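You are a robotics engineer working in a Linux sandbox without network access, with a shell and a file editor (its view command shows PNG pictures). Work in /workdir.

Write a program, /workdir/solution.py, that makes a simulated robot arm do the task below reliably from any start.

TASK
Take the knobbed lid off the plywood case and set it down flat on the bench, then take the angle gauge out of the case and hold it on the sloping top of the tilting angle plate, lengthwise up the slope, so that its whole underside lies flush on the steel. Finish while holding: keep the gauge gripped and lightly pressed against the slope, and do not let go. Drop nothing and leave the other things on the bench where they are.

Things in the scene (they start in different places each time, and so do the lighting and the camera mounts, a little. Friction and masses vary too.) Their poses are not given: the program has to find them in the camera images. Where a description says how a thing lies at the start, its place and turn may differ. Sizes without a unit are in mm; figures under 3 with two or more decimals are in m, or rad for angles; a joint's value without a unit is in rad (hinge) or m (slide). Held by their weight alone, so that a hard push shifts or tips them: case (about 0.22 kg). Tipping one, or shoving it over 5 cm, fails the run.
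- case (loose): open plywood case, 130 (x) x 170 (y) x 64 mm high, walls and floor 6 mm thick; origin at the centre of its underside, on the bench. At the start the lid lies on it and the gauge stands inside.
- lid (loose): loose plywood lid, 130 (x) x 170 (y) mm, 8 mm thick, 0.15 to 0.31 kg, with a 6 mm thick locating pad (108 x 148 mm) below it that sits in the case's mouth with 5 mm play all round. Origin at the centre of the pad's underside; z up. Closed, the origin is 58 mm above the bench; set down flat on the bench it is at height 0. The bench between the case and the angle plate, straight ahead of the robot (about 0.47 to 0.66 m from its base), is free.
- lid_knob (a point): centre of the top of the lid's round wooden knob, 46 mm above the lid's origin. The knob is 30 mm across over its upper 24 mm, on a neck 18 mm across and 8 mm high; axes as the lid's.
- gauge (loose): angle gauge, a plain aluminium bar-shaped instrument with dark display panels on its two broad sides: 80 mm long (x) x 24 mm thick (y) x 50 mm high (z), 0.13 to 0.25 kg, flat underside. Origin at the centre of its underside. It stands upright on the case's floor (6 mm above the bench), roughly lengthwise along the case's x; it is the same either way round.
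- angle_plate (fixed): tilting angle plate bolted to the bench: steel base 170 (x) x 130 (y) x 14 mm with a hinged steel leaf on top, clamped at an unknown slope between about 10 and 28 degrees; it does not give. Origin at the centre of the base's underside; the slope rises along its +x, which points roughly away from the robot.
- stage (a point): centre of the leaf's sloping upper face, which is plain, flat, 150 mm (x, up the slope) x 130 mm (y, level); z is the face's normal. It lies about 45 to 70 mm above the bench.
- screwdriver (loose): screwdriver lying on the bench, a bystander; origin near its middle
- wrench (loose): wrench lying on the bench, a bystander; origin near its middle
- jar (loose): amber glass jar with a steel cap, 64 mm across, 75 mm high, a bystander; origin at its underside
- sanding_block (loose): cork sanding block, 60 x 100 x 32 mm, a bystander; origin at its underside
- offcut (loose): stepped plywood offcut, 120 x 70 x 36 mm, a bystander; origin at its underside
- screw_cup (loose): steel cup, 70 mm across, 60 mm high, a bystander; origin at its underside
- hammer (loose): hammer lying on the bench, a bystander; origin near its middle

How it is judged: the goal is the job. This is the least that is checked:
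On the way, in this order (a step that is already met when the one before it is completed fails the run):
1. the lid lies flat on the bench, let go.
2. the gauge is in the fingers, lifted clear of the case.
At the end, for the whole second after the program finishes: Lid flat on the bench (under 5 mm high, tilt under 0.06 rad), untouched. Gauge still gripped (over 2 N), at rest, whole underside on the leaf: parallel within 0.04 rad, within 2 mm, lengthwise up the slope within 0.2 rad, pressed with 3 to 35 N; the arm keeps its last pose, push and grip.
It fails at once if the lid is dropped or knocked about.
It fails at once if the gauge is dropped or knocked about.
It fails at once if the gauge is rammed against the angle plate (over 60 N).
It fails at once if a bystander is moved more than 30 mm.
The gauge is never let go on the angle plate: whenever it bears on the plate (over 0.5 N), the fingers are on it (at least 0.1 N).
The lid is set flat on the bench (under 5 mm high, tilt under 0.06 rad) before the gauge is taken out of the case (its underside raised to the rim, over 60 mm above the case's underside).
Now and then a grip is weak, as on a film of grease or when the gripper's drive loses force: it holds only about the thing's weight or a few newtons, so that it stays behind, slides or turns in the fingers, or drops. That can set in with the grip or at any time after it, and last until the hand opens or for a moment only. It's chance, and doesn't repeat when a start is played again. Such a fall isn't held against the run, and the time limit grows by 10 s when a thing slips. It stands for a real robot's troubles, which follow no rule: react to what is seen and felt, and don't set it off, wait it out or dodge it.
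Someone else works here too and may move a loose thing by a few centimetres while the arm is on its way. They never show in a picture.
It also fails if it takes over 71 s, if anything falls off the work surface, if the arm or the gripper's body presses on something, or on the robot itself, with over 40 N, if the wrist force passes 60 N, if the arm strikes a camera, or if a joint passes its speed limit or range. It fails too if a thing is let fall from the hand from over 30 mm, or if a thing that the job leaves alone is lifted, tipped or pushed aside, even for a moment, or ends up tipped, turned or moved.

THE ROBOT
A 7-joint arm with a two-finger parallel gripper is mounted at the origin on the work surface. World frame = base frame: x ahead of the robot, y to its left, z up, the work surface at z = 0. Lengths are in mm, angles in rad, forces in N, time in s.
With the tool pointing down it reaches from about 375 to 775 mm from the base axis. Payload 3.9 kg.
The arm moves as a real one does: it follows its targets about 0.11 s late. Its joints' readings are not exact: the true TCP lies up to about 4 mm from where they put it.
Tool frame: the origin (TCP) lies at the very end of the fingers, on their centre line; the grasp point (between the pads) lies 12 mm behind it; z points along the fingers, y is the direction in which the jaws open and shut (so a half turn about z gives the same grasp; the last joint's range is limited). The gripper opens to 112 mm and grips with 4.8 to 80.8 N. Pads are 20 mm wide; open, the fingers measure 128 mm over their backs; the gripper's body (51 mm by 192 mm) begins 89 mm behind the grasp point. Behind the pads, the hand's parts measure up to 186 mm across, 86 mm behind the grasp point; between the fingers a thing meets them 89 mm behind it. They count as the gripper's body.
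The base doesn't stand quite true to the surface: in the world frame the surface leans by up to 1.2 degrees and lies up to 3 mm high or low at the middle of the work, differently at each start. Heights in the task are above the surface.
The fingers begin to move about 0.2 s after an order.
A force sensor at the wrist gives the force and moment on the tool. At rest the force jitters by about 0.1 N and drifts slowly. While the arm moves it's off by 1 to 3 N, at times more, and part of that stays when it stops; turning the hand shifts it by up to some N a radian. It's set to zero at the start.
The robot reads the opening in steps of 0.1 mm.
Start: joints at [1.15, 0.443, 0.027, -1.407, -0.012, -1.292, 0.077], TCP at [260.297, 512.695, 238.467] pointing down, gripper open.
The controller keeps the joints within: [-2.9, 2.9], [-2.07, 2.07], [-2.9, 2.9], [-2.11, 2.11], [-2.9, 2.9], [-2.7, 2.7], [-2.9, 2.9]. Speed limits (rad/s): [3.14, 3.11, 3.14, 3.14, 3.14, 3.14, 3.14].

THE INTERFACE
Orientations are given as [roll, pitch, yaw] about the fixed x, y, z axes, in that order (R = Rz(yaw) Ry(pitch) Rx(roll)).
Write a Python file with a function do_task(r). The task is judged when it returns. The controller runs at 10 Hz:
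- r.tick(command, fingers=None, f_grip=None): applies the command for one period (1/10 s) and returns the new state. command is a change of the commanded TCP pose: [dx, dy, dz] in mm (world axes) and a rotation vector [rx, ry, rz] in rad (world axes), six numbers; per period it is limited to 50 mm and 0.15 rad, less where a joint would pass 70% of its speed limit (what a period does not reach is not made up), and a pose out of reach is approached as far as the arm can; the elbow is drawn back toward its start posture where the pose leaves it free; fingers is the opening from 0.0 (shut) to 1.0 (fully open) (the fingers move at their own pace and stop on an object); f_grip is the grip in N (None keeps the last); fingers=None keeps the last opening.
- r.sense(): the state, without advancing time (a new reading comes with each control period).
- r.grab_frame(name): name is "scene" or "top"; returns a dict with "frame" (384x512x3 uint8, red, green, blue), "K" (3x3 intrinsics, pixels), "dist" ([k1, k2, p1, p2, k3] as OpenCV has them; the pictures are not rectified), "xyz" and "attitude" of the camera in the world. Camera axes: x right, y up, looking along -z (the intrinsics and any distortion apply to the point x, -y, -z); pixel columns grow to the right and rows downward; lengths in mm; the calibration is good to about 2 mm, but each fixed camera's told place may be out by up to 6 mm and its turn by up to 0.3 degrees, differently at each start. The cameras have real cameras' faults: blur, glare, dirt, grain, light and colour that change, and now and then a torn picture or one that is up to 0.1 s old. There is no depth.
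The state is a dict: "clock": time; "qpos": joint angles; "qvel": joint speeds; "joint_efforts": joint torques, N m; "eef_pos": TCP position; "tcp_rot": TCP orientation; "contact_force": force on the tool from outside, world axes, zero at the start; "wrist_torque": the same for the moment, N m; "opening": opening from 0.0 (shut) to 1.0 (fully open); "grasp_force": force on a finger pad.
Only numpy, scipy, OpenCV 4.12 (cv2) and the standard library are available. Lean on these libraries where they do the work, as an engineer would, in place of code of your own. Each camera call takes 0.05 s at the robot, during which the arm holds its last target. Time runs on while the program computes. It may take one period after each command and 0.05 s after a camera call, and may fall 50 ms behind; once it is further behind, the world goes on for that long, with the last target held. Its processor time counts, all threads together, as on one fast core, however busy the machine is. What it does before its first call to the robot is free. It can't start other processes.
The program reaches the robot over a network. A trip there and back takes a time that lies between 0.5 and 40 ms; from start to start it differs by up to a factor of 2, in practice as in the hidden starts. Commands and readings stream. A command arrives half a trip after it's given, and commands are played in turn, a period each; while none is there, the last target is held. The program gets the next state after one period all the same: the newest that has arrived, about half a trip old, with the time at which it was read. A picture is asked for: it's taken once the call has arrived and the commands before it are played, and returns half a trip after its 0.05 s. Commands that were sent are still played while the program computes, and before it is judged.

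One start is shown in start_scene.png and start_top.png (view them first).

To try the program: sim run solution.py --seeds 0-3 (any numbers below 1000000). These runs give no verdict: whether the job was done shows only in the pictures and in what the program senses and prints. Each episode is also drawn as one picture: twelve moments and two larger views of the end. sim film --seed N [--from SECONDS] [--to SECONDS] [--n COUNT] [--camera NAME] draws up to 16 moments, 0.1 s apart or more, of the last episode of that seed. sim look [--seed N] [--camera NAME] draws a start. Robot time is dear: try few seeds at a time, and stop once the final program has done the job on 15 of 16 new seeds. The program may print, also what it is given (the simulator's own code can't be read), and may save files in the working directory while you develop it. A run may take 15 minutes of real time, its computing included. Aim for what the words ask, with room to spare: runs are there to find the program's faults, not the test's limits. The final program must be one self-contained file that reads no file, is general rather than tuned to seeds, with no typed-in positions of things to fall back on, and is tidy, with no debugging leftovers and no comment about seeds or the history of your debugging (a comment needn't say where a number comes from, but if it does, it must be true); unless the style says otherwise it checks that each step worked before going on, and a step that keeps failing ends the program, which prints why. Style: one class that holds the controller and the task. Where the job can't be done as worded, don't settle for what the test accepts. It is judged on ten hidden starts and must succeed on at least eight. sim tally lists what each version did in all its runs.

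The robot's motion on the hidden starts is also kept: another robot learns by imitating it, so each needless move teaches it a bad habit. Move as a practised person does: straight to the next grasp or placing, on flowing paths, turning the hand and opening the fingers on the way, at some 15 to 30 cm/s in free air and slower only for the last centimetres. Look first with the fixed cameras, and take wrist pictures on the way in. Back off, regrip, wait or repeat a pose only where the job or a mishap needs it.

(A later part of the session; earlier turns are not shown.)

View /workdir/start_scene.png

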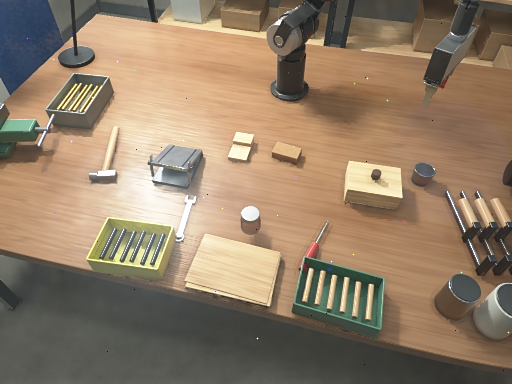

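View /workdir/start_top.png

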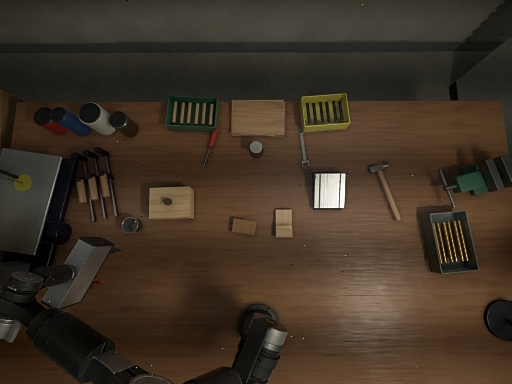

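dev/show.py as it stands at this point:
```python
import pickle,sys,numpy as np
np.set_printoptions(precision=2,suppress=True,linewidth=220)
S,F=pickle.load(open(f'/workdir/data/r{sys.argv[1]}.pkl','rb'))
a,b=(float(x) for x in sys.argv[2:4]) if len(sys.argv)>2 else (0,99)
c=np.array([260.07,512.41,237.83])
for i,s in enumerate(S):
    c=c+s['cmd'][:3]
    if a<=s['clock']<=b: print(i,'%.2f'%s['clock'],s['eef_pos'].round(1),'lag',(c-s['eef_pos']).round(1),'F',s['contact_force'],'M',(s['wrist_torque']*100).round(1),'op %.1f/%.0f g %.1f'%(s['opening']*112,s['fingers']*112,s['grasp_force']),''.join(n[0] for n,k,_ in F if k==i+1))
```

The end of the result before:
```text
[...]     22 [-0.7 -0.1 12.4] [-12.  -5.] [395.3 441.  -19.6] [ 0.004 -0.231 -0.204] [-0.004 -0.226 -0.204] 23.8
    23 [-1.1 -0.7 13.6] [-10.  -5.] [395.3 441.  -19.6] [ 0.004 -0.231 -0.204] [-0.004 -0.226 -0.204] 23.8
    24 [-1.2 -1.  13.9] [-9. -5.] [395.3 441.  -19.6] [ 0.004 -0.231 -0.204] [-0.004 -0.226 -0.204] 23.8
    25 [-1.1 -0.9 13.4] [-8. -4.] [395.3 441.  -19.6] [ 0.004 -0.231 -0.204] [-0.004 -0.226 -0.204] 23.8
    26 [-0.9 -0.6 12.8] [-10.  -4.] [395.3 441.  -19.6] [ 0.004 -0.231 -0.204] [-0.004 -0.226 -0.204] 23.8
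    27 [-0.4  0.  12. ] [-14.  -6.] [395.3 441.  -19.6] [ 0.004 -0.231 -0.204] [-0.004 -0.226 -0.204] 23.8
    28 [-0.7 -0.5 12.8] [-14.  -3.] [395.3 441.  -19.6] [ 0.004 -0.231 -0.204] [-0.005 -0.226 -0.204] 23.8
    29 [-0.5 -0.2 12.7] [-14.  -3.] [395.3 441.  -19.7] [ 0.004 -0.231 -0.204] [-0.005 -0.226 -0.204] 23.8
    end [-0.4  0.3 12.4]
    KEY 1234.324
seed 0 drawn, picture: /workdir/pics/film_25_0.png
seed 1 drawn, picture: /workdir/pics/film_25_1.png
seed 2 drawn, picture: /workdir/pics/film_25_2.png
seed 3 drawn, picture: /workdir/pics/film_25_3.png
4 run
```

View /workdir/pics/film_25_2.png

```bash
cd /workdir; python dev/show.py 2 6 19.2; python dev/show.py 0 18.5 22; sim tally
```

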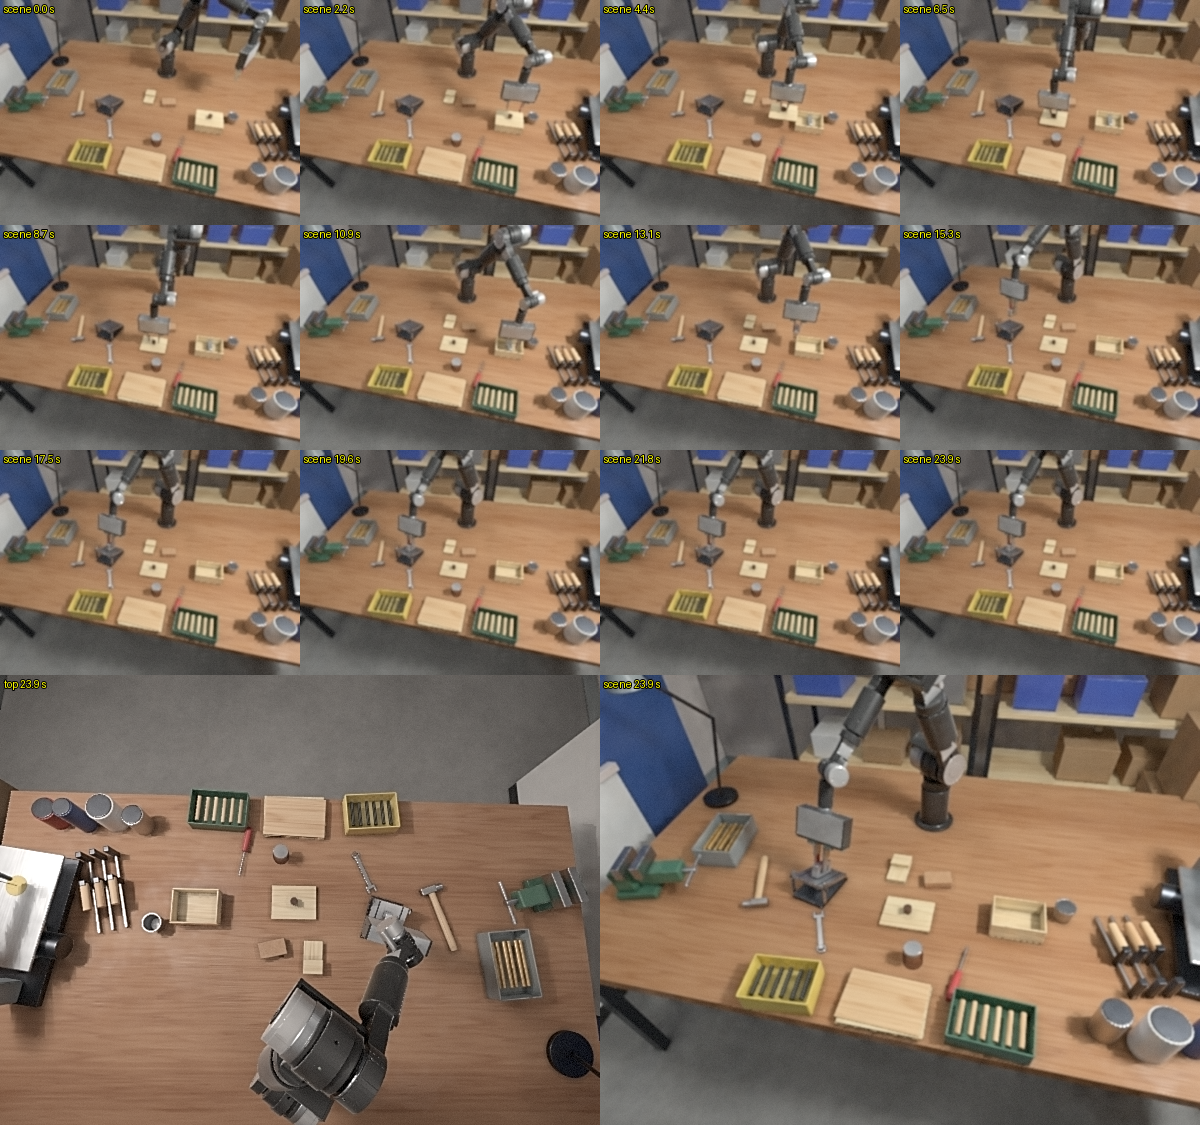

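```text
54 6.08 [564.1   0.7  47.7] lag [-0.1 -0.7 -5.3] F [-2.24 -1.21 -2.66] M [ 2.5 -2.2 -1.3] op 29.5/0 g 24.9 
55 6.18 [564.2   0.9  43.2] lag [-0.2 -0.9 -4.1] F [-1.78 -0.74 -2.66] M [ 0.7 -2.2 -3.5] op 29.5/0 g 24.9 
56 6.28 [564.2   1.2  39.8] lag [-0.2 -1.3 -3.2] F [-1.65 -1.43 -2.77] M [ 2.8 -1.5 -2.5] op 29.5/0 g 24.9 
57 6.38 [564.2   1.   37.3] lag [-0.2 -1.  -2.5] F [-1.76 -1.19 -2.97] M [ 2.9 -0.5 -1.9] op 29.5/0 g 24.9 
58 6.48 [564.2   0.7  35.6] lag [-0.2 -0.7 -2. ] F [-1.7  -0.98 -2.51] M [ 1.4 -1.6 -2.4] op 29.5/0 g 24.9 
59 6.58 [564.2   0.5  34.2] lag [-0.2 -0.6 -1.7] F [-1.62 -1.35 -2.78] M [ 0.8 -2.  -2.4] op 29.5/0 g 24.9 
60 6.68 [564.3   0.4  33.2] lag [-0.3 -0.4 -1.7] F [-1.88 -1.07 -2.83] M [ 1.3 -2.9 -3.7] op 29.5/0 g 24.9 
61 6.78 [564.3   0.4  32.2] lag [-0.3 -0.4 -1.7] F [-1.51 -1.19 -2.71] M [ 2.2 -3.1 -2.2] op 29.5/0 g 24.9 
62 6.88 [564.3   0.3  31.2] lag [-0.3 -0.4 -1.7] F [-1.46 -1.19 -2.24] M [ 2.6 -0.6 -2. ] op 29.5/0 g 24.9 
63 6.98 [564.3   0.3  30.2] lag [-0.3 -0.3 -1.6] F [-1.56 -1.2  -2.32] M [ 0.8 -1.5 -2.4] op 29.5/0 g 24.9 
64 7.08 [564.2   0.3  29.2] lag [-0.2 -0.3 -1.6] F [-1.82 -1.05 -2.36] M [ 2.7 -3.6 -2.4] op 29.5/0 g 24.9 
65 7.18 [564.2   0.3  28.1] lag [-0.2 -0.3 -1.6] F [-1.78 -1.14 -2.31] M [ 2.1 -0.5 -3.6] op 29.5/0 g 24.9 
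66 7.28 [564.2   0.3  27.1] lag [-0.2 -0.3 -1.6] F [-2.01 -1.25 -2.13] M [ 2.4 -2.5 -2.9] op 29.5/0 g 24.9 
67 7.38 [564.2   0.3  26.2] lag [-0.2 -0.3 -1.6] F [-1.92 -0.99 -2.48] M [ 1.9 -1.7 -2.1] op 29.5/0 g 24.9 
68 7.48 [564.3   0.3  25.2] lag [-0.3 -0.3 -1.6] F [-1.76 -1.07 -2.54] M [ 2.7 -2.3 -1.2] op 29.5/0 g 24.9 
69 7.58 [564.2   0.3  24.1] lag [-0.2 -0.3 -1.6] F [-1.7  -1.14 -2.27] M [ 0.4 -1.3 -3.1] op 29.5/0 g 24.9 
70 7.68 [564.2   0.2  23.1] lag [-0.2 -0.2 -1.6] F [-1.76 -1.43 -2.5 ] M [ 2.  -2.3 -2.6] op 29.5/0 g 24.9 
71 7.78 [564.2   0.3  22.2] lag [-0.2 -0.3 -1.6] F [-2.12 -1.1  -2.72] M [ 2.9 -0.9 -2. ] op 29.5/0 g 24.9 
72 7.88 [564.3   0.2  21.4] lag [-0.3 -0.3 -1.9] F [-4.1  -0.47  9.56] M [30.6 57.1 -1.8] op 29.5/0 g 25.0 
73 7.98 [564.3   0.2  21.4] lag [-0.3 -0.3 -0.6] F [-5.86  0.04 12.78] M [38.9 98.2 -3.8] op 29.5/0 g 25.0 
74 8.08 [564.3   0.2  21.4] lag [-0.3 -0.2 -0.6] F [-7.94  0.44 16.52] M [ 46.  144.3  -1.8] op 29.5/60 g 25.0 ts
75 8.28 [564.4   0.1  21.1] lag [-0.4 -0.2 -0.3] F [-1.56 -1.15  0.24] M [ 0.3 -4.5 -1.8] op 37.2/60 g 0.0 
76 8.38 [564.2   0.2  20.9] lag [-0.2 -0.2  1.2] F [-1.86 -1.23  0.06] M [ 1.8 -2.2 -2.4] op 49.1/60 g 0.0 
77 8.48 [564.3   0.2  20.9] lag [-0.3 -0.2  6.6] F [-1.05 -1.27 -0.17] M [ 1.3 -7.4 -2.8] op 58.4/60 g 0.0 
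78 8.58 [561.2  -0.1  23.8] lag [ 2.8  0.  14.4] F [-1.42 -1.61 -1.71] M [ 1.7 -2.6 -2. ] op 59.8/60 g 0.0 
79 8.68 [560.   -0.1  34.7] lag [ 3.9  1.5 18.3] F [-1.74 -0.93 -0.96] M [ 1.   1.7 -2.6] op 60.0/60 g 0.0 
80 8.78 [562.    0.   51.4] lag [ 1.4  7.4 17.6] F [-1.54 -2.32 -0.1 ] M [-5.1 -4.5 -3.9] op 60.0/60 g 0.0 
81 8.88 [562.6   4.1  68.3] lag [-0.2 16.6 15.4] F [-1.92 -2.15  0.03] M [-7.  -2.4 -2.3] op 60.0/60 g 0.0 
82 8.98 [562.   16.4  83.1] lag [-1.2 24.8 11.3] F [-2.19 -2.88  0.68] M [-10.5   0.2  -3.4] op 60.0/60 g 0.0 
83 9.08 [561.1  37.2  94.1] lag [-2.3 29.   5.7] F [-1.41 -2.4   0.23] M [-3.8 -0.5 -1.6] op 60.0/60 g 0.0 
84 9.18 [559.5  62.3 100. ] lag [-2.7 30.3  1.2] F [-0.72 -1.18 -0.6 ] M [ 0.4 -1.  -2.6] op 60.0/60 g 0.0 
85 9.28 [557.5  88.9 102. ] lag [-2.8 30.2 -0.9] F [-1.48 -1.81 -0.04] M [-0.7 -0.  -2.7] op 60.0/60 g 0.0 
86 9.38 [556.  115.8 104.3] lag [-3.4 29.9 -3.2] F [-1.85 -1.33  0.47] M [ 2.   0.2 -2.1] op 60.0/60 g 0.0 
87 9.48 [554.8 142.6 106.7] lag [-4.3 29.5 -5.6] F [-1.72 -1.   -0.5 ] M [ 1.2  0.3 -2.2] op 60.0/60 g 0.0 
88 9.58 [553.  169.1 107.3] lag [-4.5 29.5 -6.1] F [-1.02 -2.06 -0.77] M [ 0.4 -0.7 -1.4] op 60.0/60 g 0.0 
89 9.68 [551.  195.7 107.3] lag [-4.6 29.4 -6.2] F [-0.79 -2.19 -0.58] M [ 0.4  0.5 -1.2] op 60.0/60 g 0.0 
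90 9.78 [549.1 222.2 107.4] lag [-4.7 29.4 -6.2] F [-2.47 -2.2  -0.35] M [ 1.1 -0.1 -2.6] op 60.0/60 g 0.0 
91 9.88 [547.2 248.7 107.5] lag [-4.9 29.3 -6.3] F [-1.74 -1.23 -0.58] M [ 1.6 -0.6 -0.9] op 60.0/60 g 0.0 
92 9.98 [545.3 275.3 107.6] lag [-5.  29.3 -6.4] F [-2.21 -1.29  0.67] M [ 0.9  0.8 -2.5] op 60.0/60 g 0.0 
93 10.08 [543.4 301.7 107.7] lag [-5.  28.  -6.5] F [-1.95 -1.42  0.16] M [ 1.9  0.2 -3.7] op 60.0/60 g 0.0 
94 10.18 [541.4 326.6 107.5] lag [-4.7 23.5 -7.5] F [-2.37 -1.5  -0.29] M [ 5.6 -1.  -0.4] op 60.0/60 g 0.0 
95 10.28 [539.8 347.2 105.9] lag [ -4.1  16.  -10.4] F [-1.51 -0.91  0.45] M [ 8.2 -0.8 -3.4] op 60.0/60 g 0.0 
96 10.38 [537.8 361.2  99.7] lag [ -2.6   8.1 -13.3] F [-1.89  0.08  0.85] M [11.2 -2.5 -2.7] op 60.0/60 g 0.0 s
97 10.53 [535.1 368.3  86.4] lag [  0.    2.5 -12.5] F [-2.01 -0.93 -0.16] M [-0.1  3.5 -2.8] op 60.0/60 g 0.0 
98 10.63 [537.8 372.2  77.1] lag [ -2.7  -1.4 -16.7] F [-0.93 -0.73 -0.22] M [ 5.3 -6.2 -2.6] op 60.0/60 g 0.0 
99 10.73 [536.7 372.7  62.7] lag [ -1.5  -1.9 -14.8] F [-1.82 -1.17 -0.2 ] M [ 1.8 -1.7 -2.5] op 60.0/60 g 0.0 
100 10.83 [535.2 372.5  49.1] lag [ -0.1  -1.8 -10.2] F [-2.07 -2.06 -0.18] M [ 0.7 -1.6 -1.8] op 60.0/60 g 0.0 
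101 10.93 [534.4 372.7  39.4] lag [ 0.8 -1.9 -5.1] F [-1.81 -1.38 -0.28] M [ 0.3 -0.6 -3.1] op 60.0/60 g 0.0 
102 11.03 [534.2 372.6  34.7] lag [ 0.9 -1.8 -1.5] F [-1.79 -1.26 -0.36] M [ 1.7 -1.6 -2.6] op 60.0/0 g 0.0 
103 11.13 [534.8 371.9  33.7] lag [ 0.3 -1.2 -0.6] F [-1.66 -1.17 -0.05] M [-0.1 -0.9 -1.6] op 60.0/0 g 0.0 
104 11.23 [535.2 371.6  33.7] lag [-0.1 -0.8 -0.6] F [-1.72 -1.16  0.05] M [ 0.8 -0.6 -2.8] op 52.3/0 g 0.0 
105 11.33 [535.3 371.4  33.7] lag [-0.1 -0.6 -0.5] F [-1.79 -1.11  0.  ] M [ 0.8 -0.2 -2.1] op 40.4/0 g 0.0 
106 11.43 [535.3 371.2  33.7] lag [-0.2 -0.4 -0.5] F [-1.9  -2.2   0.74] M [-20.8   3.3  -0.3] op 28.0/0 g 0.4 
107 11.53 [535.4 371.1  33.7] lag [-0.3 -0.3 -0.5] F [-1.57 -1.05  0.16] M [ 7.3 -2.6 -3.6] op 23.8/0 g 29.8 
108 11.63 [535.4 371.1  33.7] lag [-0.3 -0.3 -0.6] F [-1.68 -0.97  0.07] M [ 8.3 -2.6 -3.8] op 23.8/0 g 29.8 
109 11.73 [535.4 371.   33.7] lag [-0.3 -0.3  0.5] F [-1.61 -1.08  0.12] M [ 8.6 -2.8 -2.4] op 23.8/0 g 29.8 
110 11.83 [535.4 371.1  33.7] lag [-0.3 -0.3  5. ] F [-1.58 -1.03  0.19] M [ 8.9 -1.6 -2.4] op 23.8/0 g 29.8 
111 11.93 [533.4 369.4  34.6] lag [ 1.7  1.4 14.1] F [-1.25 -1.01 -1.92] M [ 3.7 -4.4 -3.3] op 23.8/0 g 29.8 
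112 12.03 [532.2 367.9  43.7] lag [ 3.   2.8 20.3] F [-2.01 -1.47 -3.12] M [ 0.6  0.6 -0.2] op 23.8/0 g 29.8 
113 12.13 [534.2 368.7  61.5] lag [ 0.9  2.  21.1] F [-0.78 -0.84 -3.03] M [ 3.5 -5.5 -3. ] op 23.8/0 g 29.8 
114 12.23 [535.3 368.8  81.5] lag [-0.2  2.  20.9] F [-0.   -2.12 -1.62] M [ 1.6 -2.3 -2.3] op 23.8/0 g 29.8 
115 12.33 [535.8 368.3 101.6] lag [-0.7  2.5 19.7] F [-1.04 -1.06 -1.28] M [ 3.2 -1.  -3.3] op 23.8/0 g 29.8 
116 12.43 [535.8 368.5 120.2] lag [-0.9  0.9 16.3] F [-1.38 -0.8  -1.24] M [ 3.6 -2.6 -2.1] op 23.8/0 g 29.8 
117 12.53 [535.  368.1 135.4] lag [-0.7 -4.9 11.1] F [-1.51 -0.59 -1.85] M [12.4 -1.6 -3.7] op 23.8/0 g 29.8 
118 12.63 [535.  364.9 146.8] lag [ -2.2 -15.1   4.2] F [-0.16  0.19 -0.01] M [ 24.2 -20.3  -2.2] op 23.8/0 g 29.8 
119 12.73 [531.1 353.4 151.9] lag [ -0.7 -24.3   0.2] F [-0.81  0.16 -0.89] M [17.2  2.1 -1.5] op 23.8/0 g 29.8 
120 12.83 [528.9 332.7 153.1] lag [ -1.4 -28.9  -1.1] F [-1.15  0.76 -0.95] M [ 9.1 -0.3 -0.9] op 23.8/0 g 29.8 
121 12.93 [526.5 307.3 153.5] lag [ -2.1 -30.2  -1.5] F [-1.72 -0.7  -1.53] M [ 3.3  4.4 -2.9] op 23.8/0 g 29.8 
122 13.03 [523.7 280.4 153.8] lag [ -2.3 -30.2  -1.8] F [-2.12 -0.89 -1.43] M [ 1.7  6.2 -1.7] op 23.8/0 g 29.8 
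123 13.13 [520.9 253.6 154. ] lag [ -2.5 -30.1  -2. ] F [-1.53 -0.54 -1.41] M [ 0.9  7.5 -2.5] op 23.8/0 g 29.8 
124 13.23 [518.  226.8 154.1] lag [ -2.7 -30.1  -2.1] F [-1.14 -0.82 -1.69] M [ 2.   9.2 -4. ] op 23.8/0 g 29.8 
125 13.33 [515.1 200.  154.1] lag [ -2.8 -30.1  -2. ] F [-1.63 -0.44 -2.55] M [ 2.3 12.3 -2.2] op 23.8/0 g 29.8 
126 13.43 [512.2 173.2 154.1] lag [ -2.9 -30.1  -2. ] F [-2.05 -0.26 -2.42] M [ 1.6 13.8 -2.7] op 23.8/0 g 29.8 
127 13.53 [509.3 146.5 154.1] lag [ -3.1 -30.2  -2.1] F [-1.79 -0.26 -1.71] M [ 1.3 16.7 -2. ] op 23.8/0 g 29.8 
128 13.63 [506.4 119.7 154. ] lag [ -3.2 -30.2  -2. ] F [-2.23 -1.93 -1.42] M [ 1.6 17.9 -4.1] op 23.8/0 g 29.8 
129 13.73 [503.5  93.  154. ] lag [ -3.4 -30.2  -2. ] F [-2.18 -1.4  -2.18] M [ 2.8 21.5 -2.2] op 23.8/0 g 29.8 
130 13.83 [500.5  66.2 154. ] lag [ -3.4 -30.2  -2. ] F [-2.13 -1.91 -1.56] M [ 3.9 22.2 -3.1] op 23.8/0 g 29.8 
131 13.93 [497.6  39.5 154. ] lag [ -3.6 -30.3  -2. ] F [-1.59 -0.65 -1.52] M [ 3.3 25.9 -2.8] op 23.8/0 g 29.8 
132 14.03 [494.8  12.8 154. ] lag [ -3.8 -30.4  -2. ] F [-2.1  -1.64 -1.64] M [ 2.6 27.1 -2.3] op 23.8/0 g 29.8 
133 14.13 [491.9 -13.9 154. ] lag [ -3.9 -30.4  -2. ] F [-1.41 -0.47 -0.92] M [ 6.  29.2 -2.7] op 23.8/0 g 29.8 
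134 14.23 [488.9 -40.7 154. ] lag [ -4.  -30.5  -2. ] F [-2.84 -0.76 -2.13] M [ 7.7 31.1 -2.6] op 23.8/0 g 29.8 
135 14.33 [486.  -67.4 154. ] lag [ -4.2 -30.5  -1.9] F [-1.51 -0.05 -2.44] M [ 4.7 33.9 -2.6] op 23.8/0 g 29.8 
136 14.43 [483.2 -94.1 154. ] lag [ -4.4 -30.6  -2. ] F [-2.22 -2.02 -1.99] M [ 5.8 35.  -1.5] op 23.8/0 g 29.8 
137 14.53 [ 480.3 -120.8  154.1] lag [ -4.6 -30.7  -2.1] F [-3.05 -1.57 -3.18] M [ 8.1 34.6 -2.4] op 23.8/0 g 29.8 
138 14.63 [ 476.4 -147.2  154.5] lag [ -3.7 -31.1  -2.5] F [-2.71 -0.11 -1.04] M [ 9.8 34.7 -0.6] op 23.8/0 g 29.8 
139 14.73 [ 471.1 -174.2  155.1] lag [ -1.5 -30.9  -3.1] F [-2.85 -0.45 -0.98] M [11.7 43.8 -0.6] op 23.8/0 g 29.8 
140 14.83 [ 467.4 -202.8  156.1] lag [ -0.7 -29.   -4.1] F [-3.04 -0.87 -1.43] M [ 7.8 43.1 -5.9] op 23.8/0 g 29.8 
141 14.93 [ 464.2 -229.8  156.3] lag [ -0.6 -28.8  -4.3] F [-3.66 -1.01 -2.1 ] M [11.3 43.9 -2.6] op 23.8/0 g 29.8 
142 15.03 [ 461.3 -256.1  156.3] lag [ -0.6 -27.9  -4.3] F [-2.96 -2.14 -1.56] M [11.  48.5 -4.3] op 23.8/0 g 29.8 
143 15.13 [ 458.7 -281.4  156.5] lag [ -0.4 -23.3  -4.5] F [-2.55 -1.18 -0.7 ] M [ 7.5 50.8 -4.6] op 23.8/0 g 29.8 
144 15.23 [ 456.6 -302.7  156.7] lag [  0.2 -15.3  -4.7] F [-2.79 -1.7  -1.56] M [ 3.7 53.  -5.6] op 23.8/0 g 29.8 
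145 15.33 [ 455.  -317.1  156.8] lag [ 1.1 -7.1 -4.8] F [-3.3  -1.35 -1.  ] M [ 3.4 56.8 -7.7] op 23.8/0 g 29.8 
146 15.43 [ 455.1 -323.7  155.8] lag [ 2.1 -2.2 -7. ] F [-2.66 -1.83 -0.81] M [ 5.  50.9 -5.1] op 23.8/0 g 29.8 
147 15.53 [ 456.3 -324.1  151. ] lag [ 3.5 -2.4 -8.7] F [-3.46 -0.82 -1.95] M [17.4 58.3 -0.8] op 23.8/0 g 29.8 
148 15.63 [ 460.4 -325.4  144.1] lag [  3.2  -2.  -11.6] F [-2.85 -0.92 -1.12] M [12.3 50.2 -1.3] op 23.8/0 g 29.8 
149 15.73 [ 465.5 -327.1  134.7] lag [  2.3  -1.3 -12.7] F [-2.24 -0.55 -0.92] M [15.1 49.2 -0.3] op 23.8/0 g 29.8 
150 15.83 [ 470.1 -328.6  124.5] lag [  0.7  -0.4 -10.2] F [-2.17 -0.89 -1.2 ] M [11.8 44.1 -3.5] op 23.8/0 g 29.8 
151 15.93 [ 472.2 -329.   115.5] lag [ 0.7 -0.5 -6.8] F [-1.82 -0.56 -1.83] M [15.4 52.7 -0.4] op 23.8/0 g 29.8 
152 16.03 [ 473.8 -329.4  109.4] lag [ 0.8 -0.5 -4.8] F [-2.43 -1.47 -1.68] M [14.  52.5 -2. ] op 23.8/0 g 29.8 
153 16.13 [ 475.1 -329.8  105.3] lag [ 0.7 -0.4 -3.7] F [-2.89 -0.87 -2.06] M [15.6 52.4 -1.9] op 23.8/0 g 29.8 
154 16.23 [ 476.2 -330.1  102.5] lag [ 0.4 -0.3 -3. ] F [-2.06 -1.41 -1.61] M [15.7 52.8 -0.8] op 23.8/0 g 29.8 
155 16.33 [ 477.  -330.2  100.3] lag [ 0.2 -0.3 -2.5] F [-2.2  -0.96 -1.58] M [16.1 51.  -2.9] op 23.8/0 g 29.8 
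156 16.43 [ 477.6 -330.3   98.7] lag [ 0.1 -0.3 -2. ] F [-2.44 -1.01 -1.92] M [14.3 51.1 -3.1] op 23.8/0 g 29.8 
157 16.53 [ 478.1 -330.3   97.5] lag [-0.1 -0.4 -1.7] F [-2.47 -1.17 -1.76] M [16.5 50.6 -1.1] op 23.8/0 g 29.8 
158 16.63 [ 478.5 -330.3   96.5] lag [-0.1 -0.5 -1.7] F [-2.76 -0.77 -1.68] M [14.4 52.7 -2.7] op 23.8/0 g 29.8 
159 16.73 [ 479.  -330.2   95.6] lag [-0.2 -0.6 -1.7] F [-2.66 -1.22 -1.69] M [15.3 51.8 -0.9] op 23.8/0 g 29.8 
160 16.83 [ 479.4 -330.3   94.6] lag [-0.3 -0.7 -1.7] F [-2.53 -1.11 -1.62] M [15.2 51.8 -1.7] op 23.8/0 g 29.8 
161 16.93 [ 479.8 -330.3   93.6] lag [-0.3 -0.8 -1.6] F [-2.72 -1.33 -1.5 ] M [14.1 51.7 -1.6] op 23.8/0 g 29.8 
162 17.03 [ 480.  -330.5   92.7] lag [-0.1 -0.6 -1.6] F [-2.22 -1.25 -2.02] M [13.9 51.4 -0.2] op 23.8/0 g 29.8 
163 17.13 [ 480.3 -330.8   91.7] lag [-0.  -0.5 -1.6] F [-2.67 -1.   -1.96] M [14.3 50.6 -2.7] op 23.8/0 g 29.8 
164 17.23 [ 480.6 -330.9   90.8] lag [ 0.  -0.4 -1.5] F [-2.5  -0.78 -1.9 ] M [14.6 52.1 -0.8] op 23.8/0 g 29.8 
165 17.33 [ 480.9 -331.    89.8] lag [ 0.1 -0.4 -1.5] F [-2.62 -0.8  -1.8 ] M [14.7 51.1 -1.7] op 23.8/0 g 29.8 
166 17.43 [ 481.3 -331.    88.9] lag [ 0.1 -0.4 -1.5] F [-2.64 -1.01 -1.93] M [15.6 50.8 -1.4] op 23.8/0 g 29.8 
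167 17.53 [ 481.6 -331.2   88. ] lag [ 0.1 -0.4 -1.5] F [-2.41 -0.87 -1.82] M [15.5 50.5 -1.6] op 23.8/0 g 29.8 
168 17.63 [ 482.  -331.3   87.1] lag [ 0.1 -0.4 -1.5] F [-2.54 -1.22 -1.6 ] M [14.5 51.3 -2.7] op 23.8/0 g 29.8 
169 17.73 [ 482.3 -331.4   86.1] lag [ 0.1 -0.4 -1.5] F [-2.62 -1.17 -1.93] M [14.8 52.2 -0.4] op 23.8/0 g 29.8 
170 17.83 [ 482.7 -331.4   85.2] lag [ 0.1 -0.4 -1.5] F [-2.51 -0.8  -1.68] M [15.1 50.3 -2.3] op 23.8/0 g 29.8 
171 17.93 [ 483.1 -331.5   84.3] lag [ 0.1 -0.4 -1.5] F [-2.68 -1.14 -1.75] M [15.5 50.8 -1.9] op 23.8/0 g 29.8 
172 18.03 [ 483.4 -331.6   83.3] lag [ 0.1 -0.4 -1.5] F [-2.64 -1.28 -1.44] M [13.8 52.2 -1.2] op 23.8/0 g 29.8 
173 18.13 [ 483.8 -331.7   82.4] lag [ 0.1 -0.4 -1.5] F [-2.5  -0.81 -1.62] M [13.6 50.3 -1.7] op 23.8/0 g 29.8 
174 18.23 [ 484.2 -331.8   81.5] lag [ 0.1 -0.4 -1.5] F [-2.26 -0.97 -1.54] M [15.1 49.9 -1.3] op 23.8/0 g 29.8 
175 18.33 [ 484.5 -331.8   80.5] lag [ 0.1 -0.4 -1.5] F [-2.46 -0.83 -1.55] M [14.4 50.6 -3.2] op 23.8/0 g 29.8 
176 18.43 [ 484.6 -331.9   80.4] lag [ 0.4 -0.4 -2.2] F [-11.62   5.7   20.61] M [101.9  69.3  32. ] op 23.8/0 g 29.8 
177 18.53 [ 484.6 -332.    80.3] lag [-0.1 -0.2 -1.1] F [-15.38   8.86  27.93] M [154.2  82.1  52.6] op 23.8/0 g 29.8 
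178 18.63 [ 484.7 -332.1   80.3] lag [-0.4  0.5 -0.2] F [-12.39   6.43  24.06] M [118.9  43.5  47. ] op 24.0/0 g 18.0 
179 18.73 [ 484.6 -332.2   80.3] lag [-0.5  1.   0.4] F [-10.76   6.26  26.06] M [114.6  -8.1  49.5] op 24.0/0 g 18.0 
180 18.83 [ 484.6 -332.2   80.3] lag [-0.6  1.5  1.1] F [-9.81  5.02 27.32] M [ 83.9 -35.2  40.9] op 24.0/0 g 18.0 
181 18.93 [ 484.4 -332.3   80.2] lag [-0.5  2.   1.9] F [-6.    1.29 17.02] M [ 31.7 -34.3  12.1] op 24.0/0 g 17.9 
182 19.03 [ 483.7 -332.2   80. ] lag [0.2 2.1 2.4] F [-5.54 -0.21 12.2 ] M [  7.4 -11.7  -1.2] op 24.0/0 g 17.9 
183 19.13 [ 483.5 -332.    79.9] lag [0.4 1.8 2.6] F [-5.56 -1.21 11.06] M [-11.9   0.2 -10.8] op 24.0/0 g 17.9 
177 18.53 [ 572.5 -255.2   91.5] lag [-1.   3.  -1.4] F [-1.21 -4.65 13.5 ] M [-1.4 48.5  0.5] op 23.8/0 g 18.0 
178 18.63 [ 572.5 -255.2   91.5] lag [-1.   3.1 -1.3] F [-1.12 -4.78 13.21] M [-4.1 48.6  0.8] op 23.8/0 g 18.0 
179 18.73 [ 572.5 -255.2   91.5] lag [-1.1  3.2 -1.4] F [-1.05 -4.71 13.33] M [-5.9 48.8 -1.1] op 23.8/0 g 18.0 
180 18.83 [ 572.5 -255.2   91.5] lag [-1.1  3.3 -1.3] F [-2.13 -4.1  13.99] M [ 9.7 62.3  7.4] op 23.8/0 g 18.0 
181 18.93 [ 572.6 -255.2   91.5] lag [-1.2  3.4 -1.3] F [-2.17 -3.74 16.28] M [23.1 39.  12.5] op 23.8/0 g 18.0 
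182 19.03 [ 572.5 -255.3   91.5] lag [-1.3  3.6 -1.1] F [-3.06 -3.37 20.14] M [42.5 19.6 18.4] op 23.8/0 g 18.0 
183 19.13 [ 572.5 -255.4   91.5] lag [-1.4  3.9 -0.7] F [-3.12 -3.55 21.61] M [42.1  8.4 18.3] op 23.8/0 g 18.0 
184 19.23 [ 572.5 -255.4   91.5] lag [-1.6  4.1 -0.4] F [-3.25 -3.75 22.84] M [35.3 -1.9 14.4] op 23.8/0 g 18.0 
185 19.33 [ 572.5 -255.4   91.4] lag [-1.5  4.1 -0.3] F [-3.37 -4.19 23.15] M [29.8 -6.  13.4] op 23.8/0 g 18.0 
186 19.43 [ 572.5 -255.4   91.4] lag [-1.5  4.1 -0.3] F [-3.39 -4.21 23.59] M [30.2 -7.  13.8] op 23.8/0 g 18.0 
187 19.53 [ 572.5 -255.4   91.5] lag [-1.6  4.1 -0.4] F [-3.5  -4.3  23.66] M [29.8 -6.5 13.4] op 23.8/0 g 18.0 
188 19.63 [ 572.5 -255.4   91.4] lag [-1.5  4.1 -0.3] F [-3.48 -4.2  23.94] M [30.8 -7.  12.4] op 23.8/0 g 18.0 
189 19.73 [ 572.5 -255.4   91.4] lag [-1.5  4.1 -0.3] F [-3.61 -4.3  24.2 ] M [31.1 -7.4 14.9] op 23.8/0 g 18.0 
190 19.83 [ 572.5 -255.4   91.4] lag [-1.5  4.1 -0.3] F [-3.72 -4.26 24.3 ] M [28.9 -6.6 13.6] op 23.8/0 g 18.0 
191 19.93 [ 572.5 -255.4   91.4] lag [-1.5  4.1 -0.3] F [-3.83 -4.2  24.38] M [29.9 -7.5 13.4] op 23.8/0 g 18.0 
192 20.03 [ 572.5 -255.4   91.4] lag [-1.5  4.1 -0.3] F [-3.83 -4.34 24.65] M [30.4 -7.3 13.4] op 23.8/0 g 18.0 
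193 20.13 [ 572.5 -255.4   91.4] lag [-1.5  4.1 -0.3] F [-4.   -4.29 24.91] M [30.4 -6.  14.8] op 23.8/0 g 18.0 
194 20.23 [ 572.5 -255.4   91.4] lag [-1.5  4.1 -0.3] F [-4.02 -4.33 25.03] M [31.1 -7.  14.1] op 23.8/0 g 18.0 ts
version 1, dev/cap.py: 2 runs, on seeds 0-1; peak wrist force 0 N, highest fall 0 mm, largest shift of a thing to be left alone 0 mm
version 2, dev/cap.py: 14 runs, on seeds 2-15; peak wrist force 0 N, highest fall 0 mm, largest shift of a thing to be left alone 0 mm
version 3, dev/run.py: 4 runs, on seeds 0-3; peak wrist force 52 N, highest fall 0 mm, largest shift of a thing to be left alone 0 mm
version 4, dev/run.py: 1 runs, on seeds 0; peak wrist force 52 N, highest fall 0 mm, largest shift of a thing to be left alone 0 mm
version 5, dev/run.py: 4 runs, on seeds 0-3; peak wrist force 29 N, highest fall 0 mm, largest shift of a thing to be left alone 0 mm
The program as it stands hasn't run.
```

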